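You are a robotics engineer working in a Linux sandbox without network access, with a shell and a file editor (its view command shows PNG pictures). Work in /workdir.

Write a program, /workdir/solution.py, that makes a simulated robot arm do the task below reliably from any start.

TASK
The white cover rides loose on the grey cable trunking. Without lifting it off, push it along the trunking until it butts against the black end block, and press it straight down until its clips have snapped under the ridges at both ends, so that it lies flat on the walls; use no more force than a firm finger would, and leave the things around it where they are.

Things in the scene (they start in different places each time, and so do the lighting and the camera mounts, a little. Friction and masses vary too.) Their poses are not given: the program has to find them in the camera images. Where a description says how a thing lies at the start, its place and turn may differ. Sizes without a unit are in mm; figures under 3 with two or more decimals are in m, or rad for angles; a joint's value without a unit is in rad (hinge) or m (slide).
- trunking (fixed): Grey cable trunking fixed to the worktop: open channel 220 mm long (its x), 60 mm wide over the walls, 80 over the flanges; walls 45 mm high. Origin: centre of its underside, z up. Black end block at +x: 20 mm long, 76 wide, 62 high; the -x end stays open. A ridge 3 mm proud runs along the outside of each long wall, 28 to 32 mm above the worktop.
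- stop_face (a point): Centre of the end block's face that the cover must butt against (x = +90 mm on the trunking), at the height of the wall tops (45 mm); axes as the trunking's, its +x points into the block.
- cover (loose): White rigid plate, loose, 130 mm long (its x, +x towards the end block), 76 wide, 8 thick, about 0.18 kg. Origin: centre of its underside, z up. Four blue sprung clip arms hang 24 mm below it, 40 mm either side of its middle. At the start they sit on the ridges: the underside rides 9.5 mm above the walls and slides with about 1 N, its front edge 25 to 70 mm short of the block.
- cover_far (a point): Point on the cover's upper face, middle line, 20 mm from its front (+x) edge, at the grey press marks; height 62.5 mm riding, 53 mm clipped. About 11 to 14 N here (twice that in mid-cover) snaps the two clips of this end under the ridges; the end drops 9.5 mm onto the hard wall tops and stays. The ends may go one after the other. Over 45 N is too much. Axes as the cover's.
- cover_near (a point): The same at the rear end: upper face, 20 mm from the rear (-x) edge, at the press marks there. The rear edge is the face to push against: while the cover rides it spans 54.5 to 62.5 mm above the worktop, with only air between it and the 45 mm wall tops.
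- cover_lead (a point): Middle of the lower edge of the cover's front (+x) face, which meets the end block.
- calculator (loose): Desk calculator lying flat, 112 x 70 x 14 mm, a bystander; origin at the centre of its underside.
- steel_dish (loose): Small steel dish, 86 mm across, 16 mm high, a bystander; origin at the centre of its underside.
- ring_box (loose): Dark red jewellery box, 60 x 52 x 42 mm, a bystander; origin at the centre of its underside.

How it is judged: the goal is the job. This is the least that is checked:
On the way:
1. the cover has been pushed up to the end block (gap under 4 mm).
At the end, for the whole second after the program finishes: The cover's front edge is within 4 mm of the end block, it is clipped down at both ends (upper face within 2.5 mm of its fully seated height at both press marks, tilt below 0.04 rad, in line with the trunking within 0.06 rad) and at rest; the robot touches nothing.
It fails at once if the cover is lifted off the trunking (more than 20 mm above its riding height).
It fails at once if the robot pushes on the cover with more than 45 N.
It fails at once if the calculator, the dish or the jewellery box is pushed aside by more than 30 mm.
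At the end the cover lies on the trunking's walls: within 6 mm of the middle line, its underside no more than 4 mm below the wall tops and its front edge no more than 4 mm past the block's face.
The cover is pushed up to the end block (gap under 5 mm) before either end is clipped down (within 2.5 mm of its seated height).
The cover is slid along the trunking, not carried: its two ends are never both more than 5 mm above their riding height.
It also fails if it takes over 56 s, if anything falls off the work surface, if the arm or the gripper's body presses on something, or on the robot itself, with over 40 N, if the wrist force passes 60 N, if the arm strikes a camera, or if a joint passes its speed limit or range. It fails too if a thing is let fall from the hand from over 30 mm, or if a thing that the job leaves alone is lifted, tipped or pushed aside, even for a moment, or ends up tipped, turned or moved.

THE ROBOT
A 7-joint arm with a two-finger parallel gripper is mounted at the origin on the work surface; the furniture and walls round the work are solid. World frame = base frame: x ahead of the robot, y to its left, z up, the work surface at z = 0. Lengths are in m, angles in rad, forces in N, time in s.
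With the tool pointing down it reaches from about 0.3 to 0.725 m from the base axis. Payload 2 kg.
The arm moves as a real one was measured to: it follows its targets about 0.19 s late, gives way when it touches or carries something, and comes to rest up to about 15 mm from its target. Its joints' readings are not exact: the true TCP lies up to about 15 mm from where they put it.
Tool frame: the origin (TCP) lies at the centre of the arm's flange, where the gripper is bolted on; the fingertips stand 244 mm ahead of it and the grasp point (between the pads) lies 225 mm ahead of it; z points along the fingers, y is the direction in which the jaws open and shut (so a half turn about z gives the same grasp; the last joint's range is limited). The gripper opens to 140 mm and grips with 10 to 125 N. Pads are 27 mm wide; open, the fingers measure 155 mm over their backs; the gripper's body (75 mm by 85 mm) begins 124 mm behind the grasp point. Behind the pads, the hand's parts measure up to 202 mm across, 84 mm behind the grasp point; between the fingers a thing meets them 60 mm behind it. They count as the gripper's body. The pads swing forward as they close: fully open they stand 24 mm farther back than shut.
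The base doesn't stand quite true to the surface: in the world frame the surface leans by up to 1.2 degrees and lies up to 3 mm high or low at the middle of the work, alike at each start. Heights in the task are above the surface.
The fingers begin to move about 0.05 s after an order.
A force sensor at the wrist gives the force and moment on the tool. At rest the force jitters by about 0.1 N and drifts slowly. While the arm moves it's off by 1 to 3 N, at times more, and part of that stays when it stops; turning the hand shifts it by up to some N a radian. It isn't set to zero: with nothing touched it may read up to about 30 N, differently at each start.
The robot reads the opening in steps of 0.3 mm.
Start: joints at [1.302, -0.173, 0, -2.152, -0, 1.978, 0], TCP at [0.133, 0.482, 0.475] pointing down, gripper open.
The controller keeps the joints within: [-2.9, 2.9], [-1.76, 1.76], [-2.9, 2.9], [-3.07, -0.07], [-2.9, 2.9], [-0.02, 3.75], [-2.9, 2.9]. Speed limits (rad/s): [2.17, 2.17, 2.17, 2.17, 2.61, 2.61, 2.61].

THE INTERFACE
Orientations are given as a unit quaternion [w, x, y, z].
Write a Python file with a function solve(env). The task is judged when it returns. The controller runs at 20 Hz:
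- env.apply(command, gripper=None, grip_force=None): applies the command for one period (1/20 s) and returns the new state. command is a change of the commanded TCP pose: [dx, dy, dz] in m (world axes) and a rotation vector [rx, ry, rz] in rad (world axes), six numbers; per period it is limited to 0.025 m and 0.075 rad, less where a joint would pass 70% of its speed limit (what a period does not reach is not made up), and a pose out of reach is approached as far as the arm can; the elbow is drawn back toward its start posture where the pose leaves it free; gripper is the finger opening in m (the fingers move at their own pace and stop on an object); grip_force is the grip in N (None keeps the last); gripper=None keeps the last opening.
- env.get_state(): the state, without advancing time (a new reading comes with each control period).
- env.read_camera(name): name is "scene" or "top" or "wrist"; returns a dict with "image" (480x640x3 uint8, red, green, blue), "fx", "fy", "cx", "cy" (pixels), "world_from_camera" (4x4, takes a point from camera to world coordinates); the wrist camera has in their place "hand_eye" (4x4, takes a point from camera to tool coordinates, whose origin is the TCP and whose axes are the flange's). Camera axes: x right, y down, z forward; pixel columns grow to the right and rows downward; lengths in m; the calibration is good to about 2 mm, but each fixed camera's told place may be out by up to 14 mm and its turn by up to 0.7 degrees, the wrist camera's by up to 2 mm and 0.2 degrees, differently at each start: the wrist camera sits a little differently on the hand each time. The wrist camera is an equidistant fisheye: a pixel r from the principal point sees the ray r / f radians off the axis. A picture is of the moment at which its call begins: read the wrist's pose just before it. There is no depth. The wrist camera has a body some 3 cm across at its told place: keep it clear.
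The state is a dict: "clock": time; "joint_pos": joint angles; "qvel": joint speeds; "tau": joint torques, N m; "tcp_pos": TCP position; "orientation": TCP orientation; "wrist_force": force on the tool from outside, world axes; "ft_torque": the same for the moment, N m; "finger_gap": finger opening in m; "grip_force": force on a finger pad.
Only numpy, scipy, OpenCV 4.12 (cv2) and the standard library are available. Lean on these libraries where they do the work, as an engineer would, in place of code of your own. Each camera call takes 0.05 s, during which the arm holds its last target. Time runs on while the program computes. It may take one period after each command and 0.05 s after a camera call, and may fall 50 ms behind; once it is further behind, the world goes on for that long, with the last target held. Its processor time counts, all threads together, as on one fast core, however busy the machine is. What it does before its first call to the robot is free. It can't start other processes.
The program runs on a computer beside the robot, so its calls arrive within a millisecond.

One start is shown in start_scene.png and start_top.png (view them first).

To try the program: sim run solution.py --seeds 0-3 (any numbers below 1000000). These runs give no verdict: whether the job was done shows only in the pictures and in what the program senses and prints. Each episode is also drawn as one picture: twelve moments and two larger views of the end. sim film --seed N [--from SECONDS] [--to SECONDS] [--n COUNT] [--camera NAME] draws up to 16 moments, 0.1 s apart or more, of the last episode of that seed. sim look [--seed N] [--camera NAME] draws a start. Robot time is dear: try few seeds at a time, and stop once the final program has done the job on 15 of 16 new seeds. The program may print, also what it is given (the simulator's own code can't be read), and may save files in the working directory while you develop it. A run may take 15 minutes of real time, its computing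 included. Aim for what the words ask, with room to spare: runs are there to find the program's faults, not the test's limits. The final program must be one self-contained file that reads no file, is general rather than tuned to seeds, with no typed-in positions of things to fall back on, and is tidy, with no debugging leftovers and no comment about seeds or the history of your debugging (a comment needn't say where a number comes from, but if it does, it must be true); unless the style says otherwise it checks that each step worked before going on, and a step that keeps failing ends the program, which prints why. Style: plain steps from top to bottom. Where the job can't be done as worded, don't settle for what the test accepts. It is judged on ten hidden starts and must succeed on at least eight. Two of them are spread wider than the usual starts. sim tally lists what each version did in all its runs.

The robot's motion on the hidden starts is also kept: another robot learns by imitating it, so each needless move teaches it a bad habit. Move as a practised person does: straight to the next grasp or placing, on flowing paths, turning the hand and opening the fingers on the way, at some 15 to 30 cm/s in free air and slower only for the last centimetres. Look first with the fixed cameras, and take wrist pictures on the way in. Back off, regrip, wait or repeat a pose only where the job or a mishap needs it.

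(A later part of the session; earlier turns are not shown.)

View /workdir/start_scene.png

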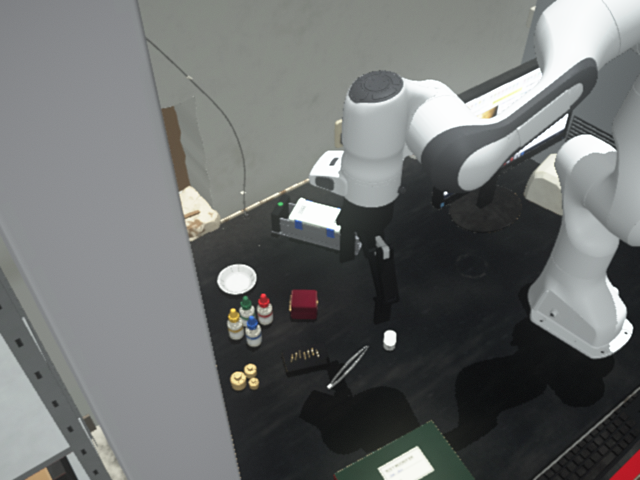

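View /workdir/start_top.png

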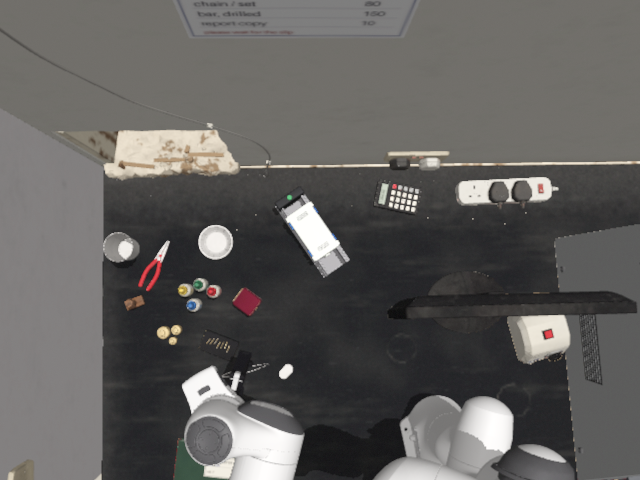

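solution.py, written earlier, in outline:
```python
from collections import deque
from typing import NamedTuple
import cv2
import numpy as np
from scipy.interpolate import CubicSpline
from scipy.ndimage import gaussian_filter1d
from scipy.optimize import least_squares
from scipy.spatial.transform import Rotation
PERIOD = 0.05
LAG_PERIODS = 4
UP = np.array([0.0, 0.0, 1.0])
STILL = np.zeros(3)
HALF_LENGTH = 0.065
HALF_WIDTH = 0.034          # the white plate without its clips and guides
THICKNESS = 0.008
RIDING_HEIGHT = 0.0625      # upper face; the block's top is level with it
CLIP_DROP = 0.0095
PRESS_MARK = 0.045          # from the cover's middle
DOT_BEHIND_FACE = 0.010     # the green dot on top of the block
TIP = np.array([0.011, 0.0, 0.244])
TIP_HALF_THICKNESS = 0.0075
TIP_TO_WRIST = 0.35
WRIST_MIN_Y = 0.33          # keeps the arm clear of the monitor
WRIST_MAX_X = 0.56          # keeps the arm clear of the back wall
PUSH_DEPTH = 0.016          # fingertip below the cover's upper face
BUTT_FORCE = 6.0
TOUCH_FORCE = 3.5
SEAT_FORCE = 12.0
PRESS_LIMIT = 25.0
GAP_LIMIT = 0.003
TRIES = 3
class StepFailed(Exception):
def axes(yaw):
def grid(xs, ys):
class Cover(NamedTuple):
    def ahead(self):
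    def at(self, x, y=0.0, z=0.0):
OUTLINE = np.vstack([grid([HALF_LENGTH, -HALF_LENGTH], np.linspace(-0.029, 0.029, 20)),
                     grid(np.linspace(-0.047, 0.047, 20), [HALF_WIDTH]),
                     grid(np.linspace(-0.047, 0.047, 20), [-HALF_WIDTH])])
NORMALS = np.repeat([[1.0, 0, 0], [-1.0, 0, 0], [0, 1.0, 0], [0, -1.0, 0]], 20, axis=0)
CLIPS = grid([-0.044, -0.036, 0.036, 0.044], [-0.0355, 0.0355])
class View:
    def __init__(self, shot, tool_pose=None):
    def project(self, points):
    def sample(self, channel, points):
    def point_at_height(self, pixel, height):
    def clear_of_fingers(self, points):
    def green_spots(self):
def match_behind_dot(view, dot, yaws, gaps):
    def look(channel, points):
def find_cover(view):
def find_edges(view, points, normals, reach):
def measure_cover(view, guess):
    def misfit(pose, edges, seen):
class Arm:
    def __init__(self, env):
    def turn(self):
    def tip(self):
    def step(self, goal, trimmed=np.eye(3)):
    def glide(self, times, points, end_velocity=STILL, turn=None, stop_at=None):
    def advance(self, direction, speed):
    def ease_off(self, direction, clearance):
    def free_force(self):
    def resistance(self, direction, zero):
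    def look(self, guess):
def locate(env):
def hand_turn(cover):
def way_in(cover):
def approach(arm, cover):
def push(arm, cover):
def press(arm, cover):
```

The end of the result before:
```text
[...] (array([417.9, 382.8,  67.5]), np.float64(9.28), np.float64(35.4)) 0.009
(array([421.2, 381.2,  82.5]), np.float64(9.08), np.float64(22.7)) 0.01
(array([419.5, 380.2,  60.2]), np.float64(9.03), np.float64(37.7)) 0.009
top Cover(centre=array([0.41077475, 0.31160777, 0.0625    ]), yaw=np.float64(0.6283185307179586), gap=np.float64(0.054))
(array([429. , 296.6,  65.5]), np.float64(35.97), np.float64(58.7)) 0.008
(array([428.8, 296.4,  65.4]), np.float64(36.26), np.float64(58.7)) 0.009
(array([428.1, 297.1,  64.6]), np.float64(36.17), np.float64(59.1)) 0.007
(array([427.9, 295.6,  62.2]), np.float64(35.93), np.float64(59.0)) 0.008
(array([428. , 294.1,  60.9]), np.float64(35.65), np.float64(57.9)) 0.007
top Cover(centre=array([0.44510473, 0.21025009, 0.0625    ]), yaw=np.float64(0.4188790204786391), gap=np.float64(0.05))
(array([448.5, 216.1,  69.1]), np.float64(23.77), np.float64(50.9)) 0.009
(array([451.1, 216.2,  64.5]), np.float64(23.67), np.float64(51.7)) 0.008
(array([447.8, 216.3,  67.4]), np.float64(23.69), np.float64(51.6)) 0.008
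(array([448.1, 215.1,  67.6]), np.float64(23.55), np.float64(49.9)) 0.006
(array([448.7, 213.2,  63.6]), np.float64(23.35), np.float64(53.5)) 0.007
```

```bash
cd /workdir; cat > show.py <<'E'
import sys,pickle,numpy as np
from solution import axes
np.set_printoptions(precision=1,suppress=True,linewidth=200,floatmode='fixed')
d=pickle.load(open(f'data/run_{sys.argv[1]}.pkl','rb'))
c,y,g=d['shots'][2]['res'];A=axes(y);c=c+g*A[:,0];f0=None
for s,goal,tip,trim,n in d['log']:
    if n.startswith('push') and f0 is None:f0=s['wrist_force']
    if s['clock']>float(sys.argv[2]) and s['clock']<float(sys.argv[3]):print('%.2f'%s['clock'],n[:12],(goal[:3]-c)@A*1e3,(tip-c)@A*1e3,'F',None if f0 is None else (s['wrist_force']-f0)@A)
E
cat solution.py harness.txt > dev.py; sim run dev.py --seeds 0; python3 show.py 36112 1.5 99
```

```text
seed 0: ran (12.0 s)
  peaks (forces smoothed over 0.04 s; joint_speed as a share of its limit): {'wrist_N': 15.09, 'joint_speed': 0.31}
  printed:
    look t=0.95 cpu=0.008 ([421.0, 384.1, 69.2], 8.9, 35.4)
    look t=1.40 cpu=0.008 ([420.9, 383.3, 65.4], 9.3, 36.1)
    look t=3.45 cpu=0.007 ([449.9, 388.4, 67.8], 9.4, 0.8)
    True
    True
    look t=10.60 cpu=0.008 ([453.8, 388.8, 55.5], 9.0, 0.8)
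    Cover(centre=array([0.45375913, 0.38884077, 0.05545391]), yaw=np.float64(0.156979472208354), gap=np.float64(0.0008073334001513777))
    key 36112
seed 0 drawn, picture: /workdir/pics/film_7_0.png
1 run
1.55 approach/gli [-128.8    2.0   32.1] [-145.1   11.4   52.3] F None
1.60 approach/gli [-126.6    0.8   26.2] [-141.2    8.8   47.6] F None
1.65 approach/gli [-125.2    0.1   20.3] [-137.8    7.0   43.0] F None
1.70 approach/gli [-124.3   -0.1   14.6] [-134.8    5.7   38.3] F None
1.75 approach/gli [-124.0    0.1    9.1] [-132.3    4.7   33.3] F None
1.80 approach/gli [-123.9    0.6    3.9] [-130.3    3.9   28.1] F None
1.85 approach/gli [-124.0    1.3   -0.8] [-128.7    3.3   22.7] F None
1.90 approach/gli [-124.2    2.0   -5.1] [-127.6    2.8   17.2] F None
1.95 approach/gli [-124.3    2.9   -8.8] [-126.7    2.4   11.7] F None
2.00 approach/gli [-124.2    3.7  -11.8] [-126.3    2.4    6.4] F None
2.05 approach/gli [-123.7    4.4  -14.1] [-126.1    2.5    1.4] F None
2.10 approach/gli [-122.7    4.8  -15.5] [-126.0    2.9   -3.1] F None
2.15 approach/gli [-121.1    5.0  -16.0] [-125.9    3.3   -7.0] F None
2.20 push/advance [-118.7    5.0  -16.0] [-125.7    3.7  -10.4] F [0.0 0.0 0.0]
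2.25 push/advance [-115.6    5.0  -16.0] [-125.4    3.8  -13.1] F [0.8 0.2 0.3]
2.30 push/advance [-111.7    5.0  -16.0] [-124.9    3.6  -15.1] F [0.4 0.9 0.2]
2.35 push/advance [-107.0    5.0  -16.0] [-124.0    3.1  -16.4] F [ 0.5 -0.2 -0.5]
2.40 push/advance [-102.0    5.0  -16.0] [-122.3    2.5  -16.9] F [ 0.1 -0.1 -0.8]
2.45 push/advance [-97.0   5.0 -16.0] [-119.5    2.1  -16.7] F [ 0.2  0.5 -0.3]
2.50 push/advance [-92.1   5.0 -16.0] [-115.5    2.0  -16.1] F [-0.1 -0.4 -0.4]
2.55 push/advance [-88.2   5.0 -16.0] [-110.7    2.0  -15.3] F [-0.3  0.4  1.6]
2.60 push/advance [-85.1   5.0 -16.0] [-105.5    2.0  -14.6] F [ 0.6 -0.5  0.2]
2.65 push/advance [-82.6   5.0 -16.0] [-100.2    2.1  -14.1] F [ 0.9 -0.5  0.4]
2.70 push/advance [-80.5   5.0 -16.0] [-95.1   2.2 -14.0] F [ 1.0  0.4 -0.5]
2.75 push/advance [-78.9   5.0 -16.0] [-90.5   2.3 -14.1] F [ 1.3  0.2 -0.4]
2.80 push/advance [-77.6   5.0 -16.0] [-86.7   2.5 -14.4] F [ 1.6 -0.5 -0.1]
2.85 push/advance [-76.4   5.0 -16.0] [-83.5   2.9 -14.9] F [ 0.8 -1.3  1.2]
2.90 push/advance [-75.1   5.0 -16.0] [-81.0   3.4 -15.4] F [ 1.2 -1.0  0.9]
2.95 push/advance [-73.9   5.0 -16.0] [-79.1   3.9 -16.0] F [ 1.2 -0.4  1.1]
3.00 push/advance [-72.6   5.0 -16.0] [-77.7   4.4 -16.5] F [ 0.2 -1.2  0.8]
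3.05 push/advance [-71.4   5.0 -16.0] [-77.3   4.5 -17.2] F [-1.5 -1.3  2.0]
3.10 push/advance [-70.1   5.0 -16.0] [-77.3   4.9 -17.6] F [-1.5 -0.5  2.2]
3.15 push/advance [-68.9   5.0 -16.0] [-77.4   5.3 -17.8] F [-1.9 -1.3  1.6]
3.20 push/advance [-67.6   5.0 -16.0] [-77.3   5.3 -17.8] F [-2.6 -1.5  1.9]
3.25 push/advance [-66.4   5.0 -16.0] [-77.3   5.1 -17.8] F [-2.9 -1.3  1.9]
3.30 push/advance [-65.1   5.0 -16.0] [-77.2   4.9 -17.8] F [-3.4 -1.1  1.7]
3.35 push/advance [-63.9   5.0 -16.0] [-77.1   4.8 -17.7] F [-4.1 -1.2  2.1]
3.40 push/advance [-62.6   5.0 -16.0] [-77.1   4.6 -17.7] F [-4.7 -1.0  2.0]
3.45 push/advance [-61.4   5.0 -16.0] [-77.0   4.5 -17.7] F [-5.1 -0.8  2.0]
3.55 ease_off/adv [-65.3   5.0 -16.0] [-77.0   4.4 -17.7] F [-5.8 -0.7  2.0]
3.60 ease_off/adv [-69.2   5.0 -16.0] [-77.0   4.4 -17.8] F [-5.8 -0.4  2.1]
3.65 ease_off/adv [-73.2   5.0 -16.0] [-77.2   4.6 -17.8] F [-4.6 -1.3  2.0]
3.70 ease_off/adv [-77.1   5.0 -16.0] [-77.4   4.8 -17.8] F [-3.1 -1.3  2.0]
3.75 ease_off/adv [-81.0   5.0 -16.0] [-77.6   5.1 -17.9] F [-1.5 -1.3  1.5]
3.80 solve/glide [-81.3   4.9 -15.0] [-77.9   5.5 -17.9] F [ 0.6 -0.9  0.3]
3.85 solve/glide [-82.0   4.6 -12.4] [-78.3   6.1 -17.9] F [ 1.3 -0.3  0.5]
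3.90 solve/glide [-82.8   4.3  -8.6] [-78.8   6.8 -17.9] F [ 0.9 -0.6 -0.2]
3.95 solve/glide [-83.6   3.8  -4.0] [-79.3   7.6 -17.8] F [ 0.7  0.1 -0.3]
4.00 solve/glide [-84.0   3.3   0.8] [-79.6   8.4 -17.2] F [-0.0  0.4 -0.4]
4.05 solve/glide [-83.8   2.7   5.4] [-79.4   9.5 -15.7] F [ 0.7 -0.1 -0.4]
4.10 solve/glide [-82.7   2.2   9.4] [-78.8  10.7 -13.4] F [ 1.0 -0.4 -0.3]
4.15 solve/glide [-80.6   1.8  12.3] [-78.2  11.5 -10.1] F [ 1.0 -0.4 -0.4]
4.20 solve/glide [-77.7   1.4  14.2] [-77.8  11.6  -6.2] F [ 1.3 -0.6  0.7]
4.25 solve/glide [-74.1   1.1  15.2] [-77.5  11.2  -2.0] F [ 0.8 -1.0  0.9]
4.30 solve/glide [-70.2   0.9  15.5] [-76.7  10.5   2.3] F [ 0.8 -0.5  0.7]
4.35 solve/glide [-66.2   0.7  15.2] [-75.4   9.6   6.3] F [ 0.3 -0.9 -0.3]
4.40 solve/glide [-62.4   0.5  14.5] [-73.4   8.8   9.7] F [-0.4  0.3  0.9]
4.45 solve/glide [-59.0   0.4  13.4] [-70.8   7.9  12.3] F [1.1 0.2 0.3]
4.50 solve/glide [-56.2   0.4  12.1] [-67.9   6.9  14.1] F [ 1.2 -0.0  0.3]
4.55 solve/glide [-54.4   0.3  10.7] [-65.1   5.7  15.5] F [1.7 0.5 0.3]
4.60 solve/glide [-53.7   0.3   9.4] [-62.5   4.5  16.3] F [1.5 0.0 0.8]
4.65 press/advanc [-53.7   0.3   8.1] [-60.2   3.3  16.5] F [ 1.4 -0.4  0.5]
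4.70 press/advanc [-53.7   0.3   6.9] [-58.5   2.2  16.1] F [ 0.9 -0.7  1.1]
4.75 press/advanc [-53.7   0.3   5.6] [-57.4   1.1  15.1] F [ 0.9 -1.0  1.1]
4.80 press/advanc [-53.7   0.3   4.4] [-57.1   0.2  13.7] F [ 0.9 -0.5 -0.0]
4.85 press/advanc [-53.7   0.3   3.1] [-57.2  -0.4  12.1] F [ 1.1 -1.0  0.1]
4.90 press/advanc [-53.7   0.3   1.9] [-57.7  -0.8  10.5] F [ 1.3 -0.6  0.4]
4.95 press/advanc [-53.7   0.3   0.6] [-58.2  -1.1   8.9] F [1.2 0.0 0.0]
5.00 press/advanc [-53.7   0.3  -0.6] [-58.7  -1.2   7.5] F [ 1.0 -0.5  0.2]
5.05 press/advanc [-53.7   0.3  -1.9] [-59.1  -1.3   6.2] F [ 0.7 -0.4  0.3]
5.10 press/advanc [-53.7   0.3  -3.1] [-59.4  -1.4   5.1] F [ 0.3 -0.1 -0.2]
5.15 press/advanc [-53.7   0.3  -4.4] [-59.6  -1.5   4.0] F [-0.2 -0.4 -0.3]
5.20 press/advanc [-53.7   0.3  -5.6] [-59.7  -1.6   3.0] F [ 0.5 -0.9  0.1]
5.25 press/advanc [-53.7   0.3  -6.9] [-59.7  -1.8   2.0] F [ 0.5 -1.2  0.6]
5.30 press/advanc [-53.7   0.3  -8.1] [-59.7  -1.9   1.0] F [ 1.2 -0.5  0.1]
5.35 press/advanc [-53.7   0.3  -9.4] [-59.7  -2.1  -0.1] F [1.0 0.0 0.8]
5.40 press/advanc [-53.7   0.3 -10.6] [-59.7  -2.3  -1.1] F [ 0.6  0.4 -0.3]
5.45 press/advanc [-53.7   0.3 -11.9] [-59.6  -2.4  -2.2] F [ 0.6 -0.4  0.8]
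5.50 press/advanc [-53.7   0.3 -13.1] [-59.5  -2.4  -3.1] F [-0.3 -0.6  2.0]
5.55 press/advanc [-53.7   0.3 -14.4] [-59.5  -2.2  -3.7] F [-0.4 -0.5  3.8]
5.60 press/advanc [-53.7   0.3 -15.6] [-59.5  -1.8  -4.0] F [-0.9 -0.7  3.7]
5.65 press/advanc [-53.7   0.3 -16.9] [-59.6  -1.4  -4.2] F [-1.0 -0.5  4.2]
5.70 press/advanc [-53.7   0.3 -18.1] [-59.6  -1.2  -4.4] F [-1.0 -0.7  4.5]
5.75 press/advanc [-53.7   0.3 -19.4] [-59.6  -1.0  -4.6] F [-1.1 -0.9  5.1]
5.80 press/advanc [-53.7   0.3 -20.6] [-59.6  -0.8  -4.8] F [-1.2 -0.6  5.5]
5.85 press/advanc [-53.7   0.3 -21.9] [-59.5  -0.5  -5.3] F [-0.2 -0.1  2.4]
5.90 press/advanc [-53.7   0.3 -23.1] [-59.4  -0.1  -6.5] F [-1.1 -0.5  3.7]
5.95 press/advanc [-53.7   0.3 -24.4] [-59.4   0.4  -8.2] F [ 1.1 -0.5  1.1]
6.00 press/advanc [-53.7   0.3 -25.6] [-58.9   0.6  -9.3] F [-2.0 -1.5  4.7]
6.05 press/advanc [-53.7   0.3 -26.9] [-58.2   0.5 -10.4] F [-0.5 -0.8  4.0]
6.10 press/advanc [-53.7   0.3 -28.1] [-58.1  -0.3 -11.7] F [-2.3  0.1 11.9]
6.15 press/advanc [-53.7   0.3 -29.4] [-57.8  -0.2 -11.6] F [-4.8 -2.5  9.7]
6.20 press/advanc [-53.7   0.3 -30.6] [-57.8  -0.1 -11.6] F [-4.4 -2.6 10.1]
6.25 press/advanc [-53.7   0.3 -31.9] [-57.8  -0.2 -11.6] F [-4.7 -2.3 10.2]
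6.30 press/advanc [-53.7   0.3 -33.1] [-57.8  -0.2 -11.7] F [-4.6 -2.5 10.7]
6.35 press/advanc [-53.7   0.3 -34.4] [-57.8  -0.2 -11.7] F [-4.5 -2.2 11.5]
6.40 press/advanc [-53.7   0.3 -35.6] [-57.9  -0.2 -11.7] F [-4.6 -2.4 11.9]
6.45 press/advanc [-53.7   0.3 -36.9] [-57.9  -0.2 -11.8] F [-4.7 -2.1 12.6]
6.50 press/advanc [-53.7   0.3 -38.1] [-57.9  -0.2 -11.8] F [-4.6 -2.0 13.3]
6.55 ease_off/adv [-53.7   0.3 -32.3] [-57.9  -0.3 -11.9] F [-4.8 -2.2 13.9]
6.60 ease_off/adv [-53.7   0.3 -26.4] [-57.9  -0.2 -11.8] F [-4.9 -2.4 13.7]
6.65 ease_off/adv [-53.7   0.3 -20.5] [-57.7  -0.1 -11.7] F [-5.6 -2.8 11.9]
6.70 ease_off/adv [-53.7   0.3 -14.7] [-57.6  -0.1 -11.6] F [-5.6 -2.7 10.5]
6.75 ease_off/adv [-53.7   0.3  -8.8] [-57.6  -0.1 -11.4] F [-4.8 -2.2  6.4]
6.80 solve/glide [-53.3   0.3  -3.3] [-57.2   0.2 -10.9] F [-1.6 -0.8  0.7]
6.85 solve/glide [-51.9   0.3   1.5] [-55.2   1.0  -9.6] F [ 1.3 -0.5  0.2]
6.90 solve/glide [-49.6   0.3   5.7] [-52.1   2.3  -7.3] F [-0.2 -0.4  1.7]
6.95 solve/glide [-46.2   0.3   9.3] [-48.3   3.9  -4.3] F [ 0.3 -0.1  0.8]
7.00 solve/glide [-41.7   0.3  12.4] [-44.5   5.1  -0.8] F [0.7 0.1 0.3]
7.05 solve/glide [-36.0   0.3  14.9] [-41.0   5.8   3.0] F [ 0.7 -0.8  0.9]
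7.10 solve/glide [-29.4   0.4  17.0] [-37.5   6.0   7.0] F [1.0 0.6 1.1]
7.15 solve/glide [-22.1   0.4  18.6] [-33.9   5.9  11.2] F [1.1 0.7 1.7]
7.20 solve/glide [-14.4   0.4  19.7] [-29.7   5.6  15.2] F [0.1 0.2 0.7]
7.25 solve/glide [-6.6  0.4 20.3] [-24.9   5.0  19.0] F [ 0.1  0.3 -0.5]
7.30 solve/glide [ 1.0  0.4 20.6] [-19.2   4.4  22.3] F [ 0.2 -0.5  0.4]
7.35 solve/glide [ 8.3  0.4 20.4] [-12.9   3.7  24.8] F [ 1.4 -0.5  1.9]
7.40 solve/glide [14.9  0.5 19.8] [-6.1  2.9 26.6] F [0.5 0.2 2.3]
7.45 solve/glide [20.8  0.5 18.8] [ 1.0  2.1 27.4] F [0.6 1.0 0.9]
7.50 solve/glide [26.0  0.5 17.6] [ 8.1  1.3 27.5] F [0.9 0.2 1.4]
7.55 solve/glide [30.3  0.5 16.2] [14.9  0.6 26.7] F [2.1 0.1 0.6]
7.60 solve/glide [33.7  0.5 14.7] [21.3 -0.0 25.2] F [1.5 0.1 0.0]
7.65 solve/glide [36.2  0.5 13.2] [27.1 -0.5 23.2] F [ 0.5 -0.6  0.4]
7.70 solve/glide [37.8  0.5 11.7] [32.2 -0.9 20.8] F [ 1.4  0.3 -0.2]
7.75 solve/glide [38.3  0.5 10.4] [36.4 -1.0 18.1] F [0.8 0.1 0.7]
7.80 press/advanc [38.3  0.5  9.1] [39.7 -1.0 15.4] F [2.0 0.5 0.5]
7.85 press/advanc [38.3  0.5  7.9] [42.0 -1.0 12.7] F [ 2.1 -0.2  0.7]
7.90 press/advanc [38.3  0.5  6.6] [43.2 -0.9 10.1] F [1.6 0.6 0.7]
7.95 press/advanc [38.3  0.5  5.4] [43.7 -0.7  8.0] F [0.9 0.3 0.3]
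8.00 press/advanc [38.3  0.5  4.1] [43.7 -0.7  6.2] F [ 0.6 -0.1  0.2]
8.05 press/advanc [38.3  0.5  2.9] [43.5 -0.9  4.7] F [ 1.2  0.5 -0.2]
8.10 press/advanc [38.3  0.5  1.6] [43.2 -1.1  3.6] F [1.2 0.1 0.6]
8.15 press/advanc [38.3  0.5  0.4] [42.9 -1.3  2.8] F [ 0.6 -0.2  0.3]
8.20 press/advanc [38.3  0.5 -0.9] [42.6 -1.4  2.1] F [ 0.8 -0.0  0.5]
8.25 press/advanc [38.3  0.5 -2.1] [42.3 -1.5  1.4] F [ 0.9 -0.6  0.7]
8.30 press/advanc [38.3  0.5 -3.4] [42.0 -1.5  0.7] F [ 1.1 -0.5  0.6]
8.35 press/advanc [38.3  0.5 -4.6] [41.6 -1.4 -0.1] F [ 0.3 -0.8  1.2]
8.40 press/advanc [38.3  0.5 -5.9] [41.1 -1.3 -0.9] F [ 0.7 -0.5  1.0]
8.45 press/advanc [38.3  0.5 -7.1] [40.6 -1.3 -1.9] F [ 0.4 -0.2  1.2]
8.50 press/advanc [38.3  0.5 -8.4] [40.4 -1.2 -2.5] F [ 2.6 -0.1  2.7]
8.55 press/advanc [38.3  0.5 -9.6] [40.4 -1.2 -2.6] F [ 1.9 -0.4  2.7]
8.60 press/advanc [ 38.3   0.5 -10.9] [40.4 -1.2 -2.6] F [ 2.2 -0.4  3.0]
8.65 press/advanc [ 38.3   0.5 -12.1] [40.4 -1.2 -2.6] F [ 2.2 -0.6  3.1]
8.70 press/advanc [ 38.3   0.5 -13.4] [40.4 -1.2 -2.7] F [ 2.3 -0.5  3.6]
8.75 press/advanc [ 38.3   0.5 -14.6] [40.4 -1.2 -2.9] F [ 2.3 -0.4  3.9]
8.80 press/advanc [ 38.3   0.5 -15.9] [40.4 -1.1 -3.2] F [ 2.2 -0.5  4.5]
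8.85 press/advanc [ 38.3   0.5 -17.1] [40.4 -1.0 -3.5] F [ 1.8 -0.3  4.9]
8.90 press/advanc [ 38.3   0.5 -18.4] [40.5 -0.8 -3.8] F [ 2.0 -0.7  3.6]
8.95 press/advanc [ 38.3   0.5 -19.6] [40.2 -0.6 -4.8] F [ 0.9 -0.5  2.8]
9.00 press/advanc [ 38.3   0.5 -20.9] [40.0 -0.0 -6.5] F [ 1.1 -0.6  2.2]
9.05 press/advanc [ 38.3   0.5 -22.1] [39.2  0.2 -8.9] F [ 0.4 -2.0  9.9]
9.10 press/advanc [ 38.3   0.5 -23.4] [39.2  0.2 -9.2] F [ 0.2 -1.5  8.4]
9.15 press/advanc [ 38.3   0.5 -24.6] [39.2  0.2 -9.2] F [ 0.3 -1.9  9.2]
9.20 press/advanc [ 38.3   0.5 -25.9] [39.2  0.2 -9.2] F [ 0.2 -1.9  9.2]
9.25 press/advanc [ 38.3   0.5 -27.1] [39.2  0.2 -9.2] F [ 0.2 -1.8  9.4]
9.30 press/advanc [ 38.3   0.5 -28.4] [39.2  0.2 -9.2] F [ 0.2 -1.9  9.4]
9.35 press/advanc [ 38.3   0.5 -29.6] [39.2  0.2 -9.2] F [ 0.3 -1.9  9.3]
9.40 press/advanc [ 38.3   0.5 -30.9] [39.2  0.2 -9.2] F [ 0.3 -1.9  9.8]
9.45 press/advanc [ 38.3   0.5 -32.1] [39.2  0.2 -9.3] F [ 0.2 -1.9 10.3]
9.50 press/advanc [ 38.3   0.5 -33.4] [39.2  0.2 -9.3] F [-0.1 -1.9 10.9]
9.55 press/advanc [ 38.3   0.5 -34.6] [39.2  0.2 -9.3] F [-0.1 -2.0 11.8]
9.60 press/advanc [ 38.3   0.5 -35.9] [39.2  0.2 -9.3] F [-0.1 -2.2 12.5]
9.65 press/advanc [ 38.3   0.5 -37.1] [39.2  0.2 -9.4] F [-0.4 -2.4 13.3]
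9.70 ease_off/adv [ 38.3   0.5 -31.0] [39.2  0.2 -9.4] F [-0.5 -2.4 14.0]
9.75 ease_off/adv [ 38.3   0.5 -24.8] [39.2  0.2 -9.4] F [-0.7 -2.6 14.0]
9.80 ease_off/adv [ 38.3   0.5 -18.7] [39.2  0.2 -9.4] F [-0.4 -2.3 12.8]
9.85 ease_off/adv [ 38.3   0.5 -12.5] [39.3  0.2 -9.2] F [ 0.0 -2.3 10.0]
9.90 ease_off/adv [38.3  0.5 -6.4] [39.3  0.3 -9.1] F [-0.1 -2.0  7.0]
9.95 solve/glide [38.3  0.7  0.2] [39.4  0.3 -8.8] F [ 0.1 -1.8  4.8]
10.00 solve/glide [38.4  1.2  7.5] [39.5  0.6 -8.4] F [ 0.2 -1.2  2.2]
10.05 solve/glide [38.4  2.0 15.2] [39.7  1.3 -7.4] F [ 0.2 -0.1  0.2]
10.10 solve/glide [38.5  3.0 23.3] [40.2  2.7 -5.7] F [ 1.4 -0.4 -0.3]
10.15 solve/glide [38.6  4.2 31.5] [40.8  4.2 -2.8] F [ 1.3  0.8 -1.5]
10.20 solve/glide [38.7  5.4 39.7] [41.0  5.5  1.7] F [ 0.5  0.5 -1.5]
10.25 solve/glide [38.8  6.8 47.6] [41.2  6.7  7.9] F [-0.7  0.5 -0.6]
10.30 solve/glide [39.0  8.1 55.0] [41.4  7.8 15.5] F [ 1.0 -0.8  0.3]
10.35 solve/glide [39.1  9.4 61.9] [41.7  8.9 24.1] F [ 0.7 -1.5 -1.0]
10.40 solve/glide [39.2 10.6 67.9] [41.9 10.0 33.3] F [0.4 0.8 0.8]
10.45 solve/glide [39.3 11.6 72.9] [42.1 11.0 42.6] F [ 0.7  1.1 -0.2]
10.50 solve/glide [39.3 12.4 76.7] [42.1 12.0 51.5] F [ 1.1 -0.8  2.1]
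10.55 solve/glide [39.4 12.9 79.1] [42.1 12.8 59.7] F [ 1.5 -0.5  1.9]
10.60 solve/glide [39.4 13.1 80.0] [42.1 13.6 66.8] F [ 1.5 -0.8  1.6]
```

View /workdir/pics/film_7_0.png

```bash
cd /workdir; python3 -c "
import cv2,numpy as np,pickle
d=pickle.load(open('data/run_36112.pkl','rb'));a=pickle.load(open('data/start_36112.pkl','rb'))
f=lambda i:cv2.resize((255*(i/255)**.7).astype(np.uint8),(900,700),interpolation=cv2.INTER_CUBIC)
cv2.imwrite('m.png',np.vstack([np.hstack([f(x['scene']['image'][210:310,245:373]) for x in (a,d)]),np.hstack([f(d['shots'][3]['shot']['image'][170:380,50:320]),f(d['shots'][4]['shot']['image'][170:380,200:470])])])[...,::-1])"
```

View /workdir/m.png

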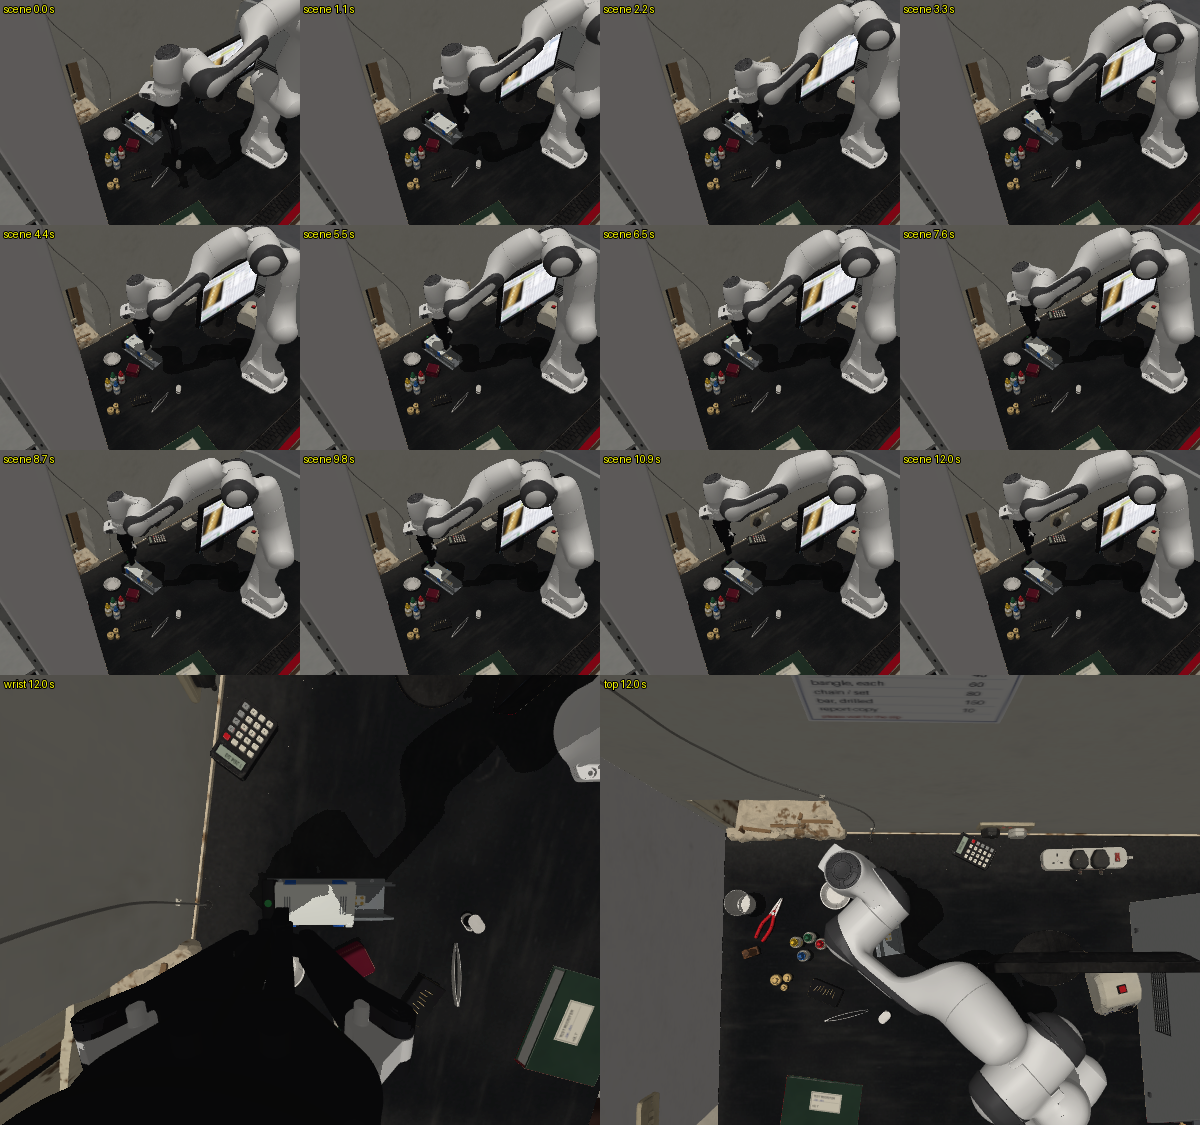

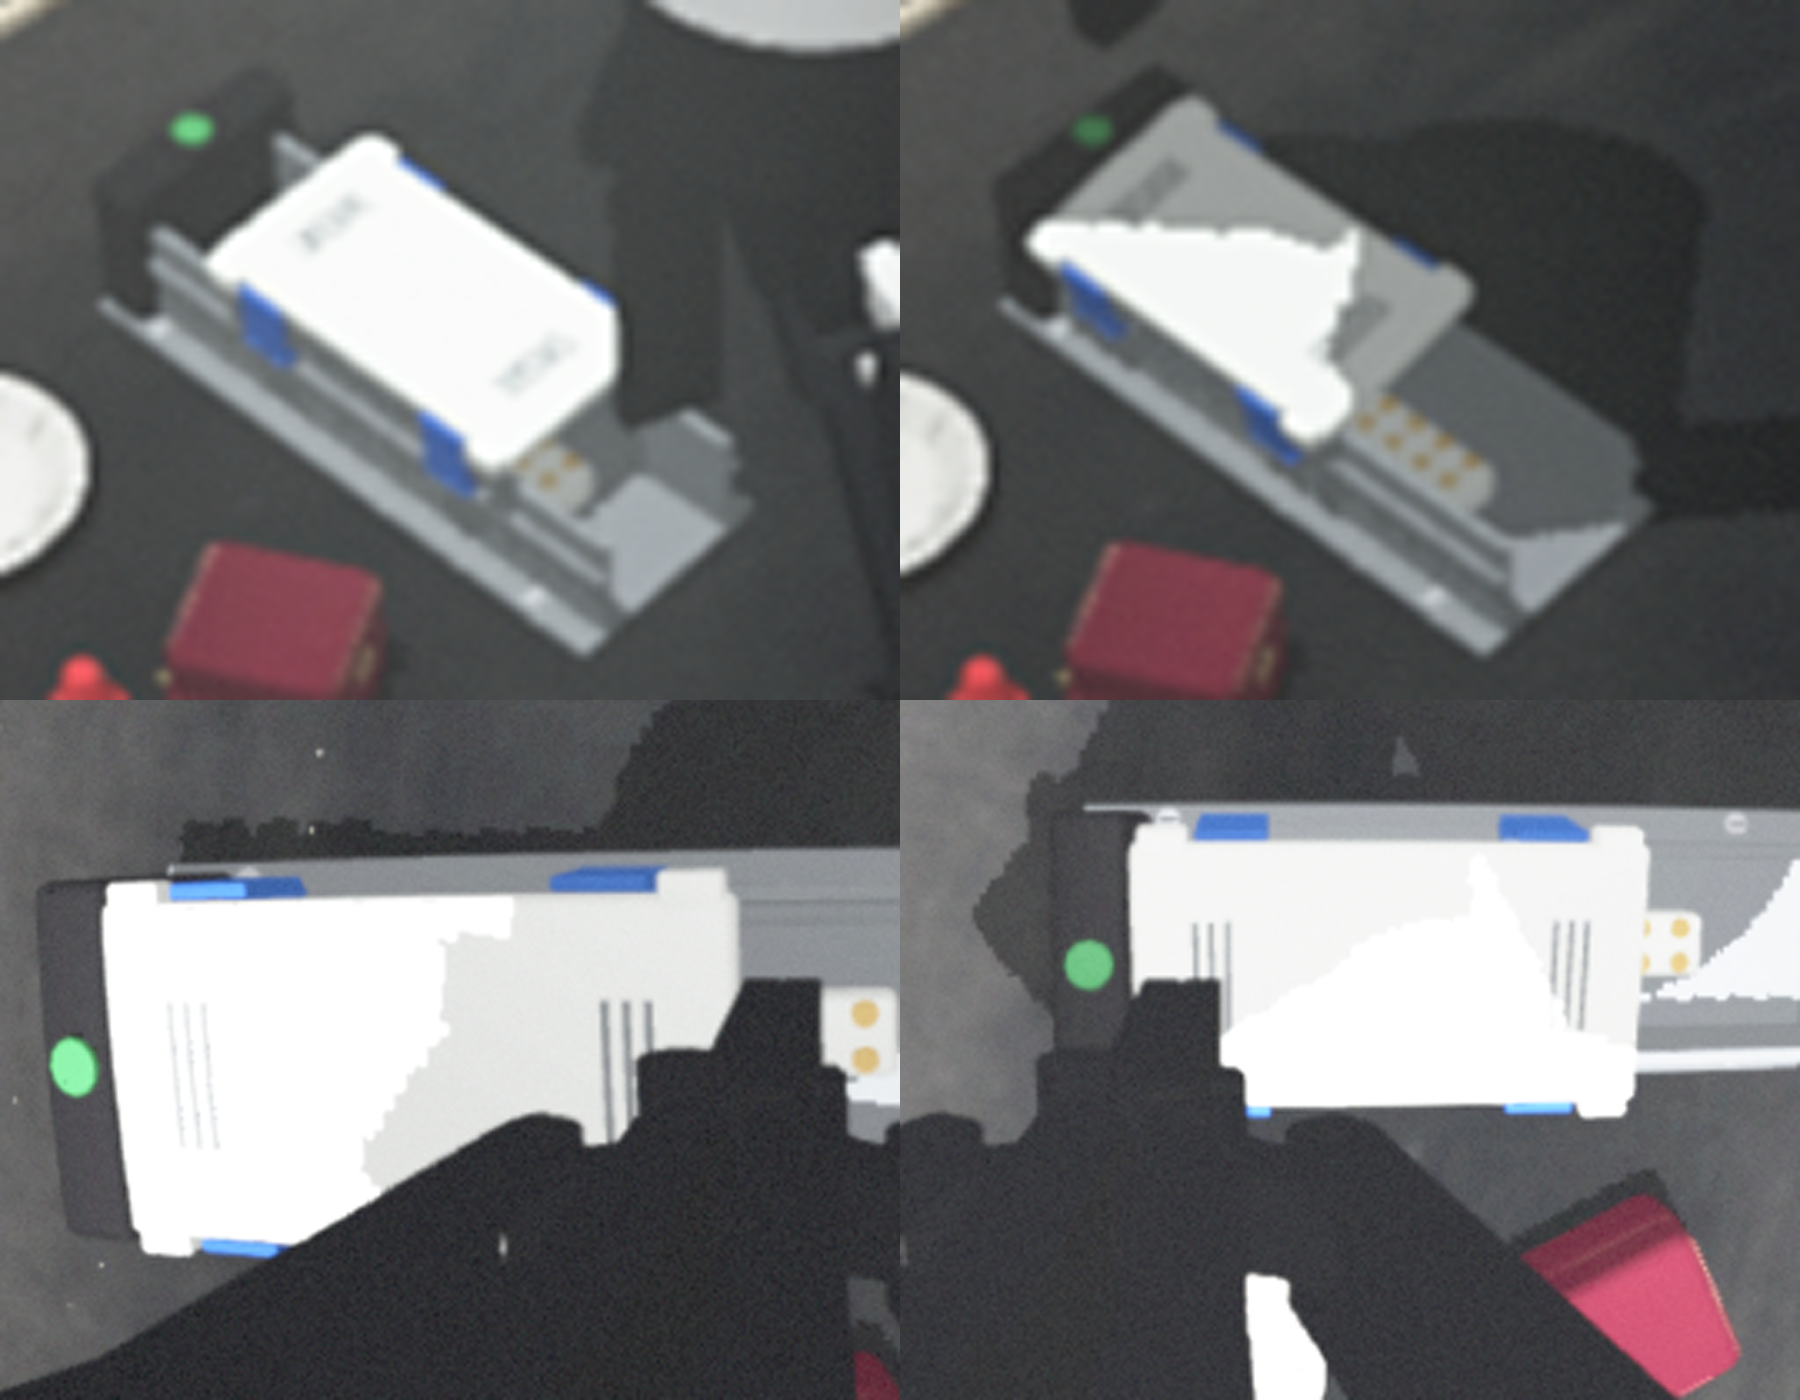

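```bash
cd /workdir; cat > ver.py <<'E'
"""independent check with the oblique scene camera: red = riding outline, green = seated outline, both butted"""
import sys,pickle
from solution import *
out=[];Zm=int(sys.argv[1])
for k in sys.argv[2:]:
    d=pickle.load(open(f'data/run_{k}.pkl','rb'));c=Cover(*[s for s in d['shots'][2:] if s.get('res')][0]['res']);v=View(d['scene'])
    dot=c.at(c.gap+.075);p=v.project(dot)
    _,_,st,ce=cv2.connectedComponentsWithStats((v.green>14).astype(np.uint8));ce=ce[1:][st[1:,4]>=4]
    q=min(ce,key=lambda s:np.linalg.norm(s-p));v.principal=v.principal+q-p
    b=Cover(c.at(c.gap),c.yaw,0);o=(v.project(b.centre)-[50,35]).astype(int)
    im=cv2.resize((255*(d['scene']['image'][o[1]:o[1]+80,o[0]:o[0]+100]/255)**.7).astype(np.uint8),None,fx=Zm,fy=Zm,interpolation=cv2.INTER_CUBIC)
    for z,col in ((0,(255,0,0)),(-.0095,(0,255,0))):
        P=v.project(np.array([b.at(x,y,z) for x,y in ((.065,.034),(.065,-.034),(-.065,-.034),(-.065,.034))]))
        cv2.polylines(im,[((P-o+.5)*Zm).astype(np.int32)],z<0,col,1)
    cv2.putText(im,k,(5,20),0,.6,(255,255,0));out.append(im)
n=min(4,len(out));out+=[out[0]*0]*(-len(out)%n)
cv2.imwrite('m.png',np.vstack([np.hstack(out[i:i+n]) for i in range(0,len(out),n)])[...,::-1])
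E
python3 ver.py 12 36112
```

View /workdir/m.png

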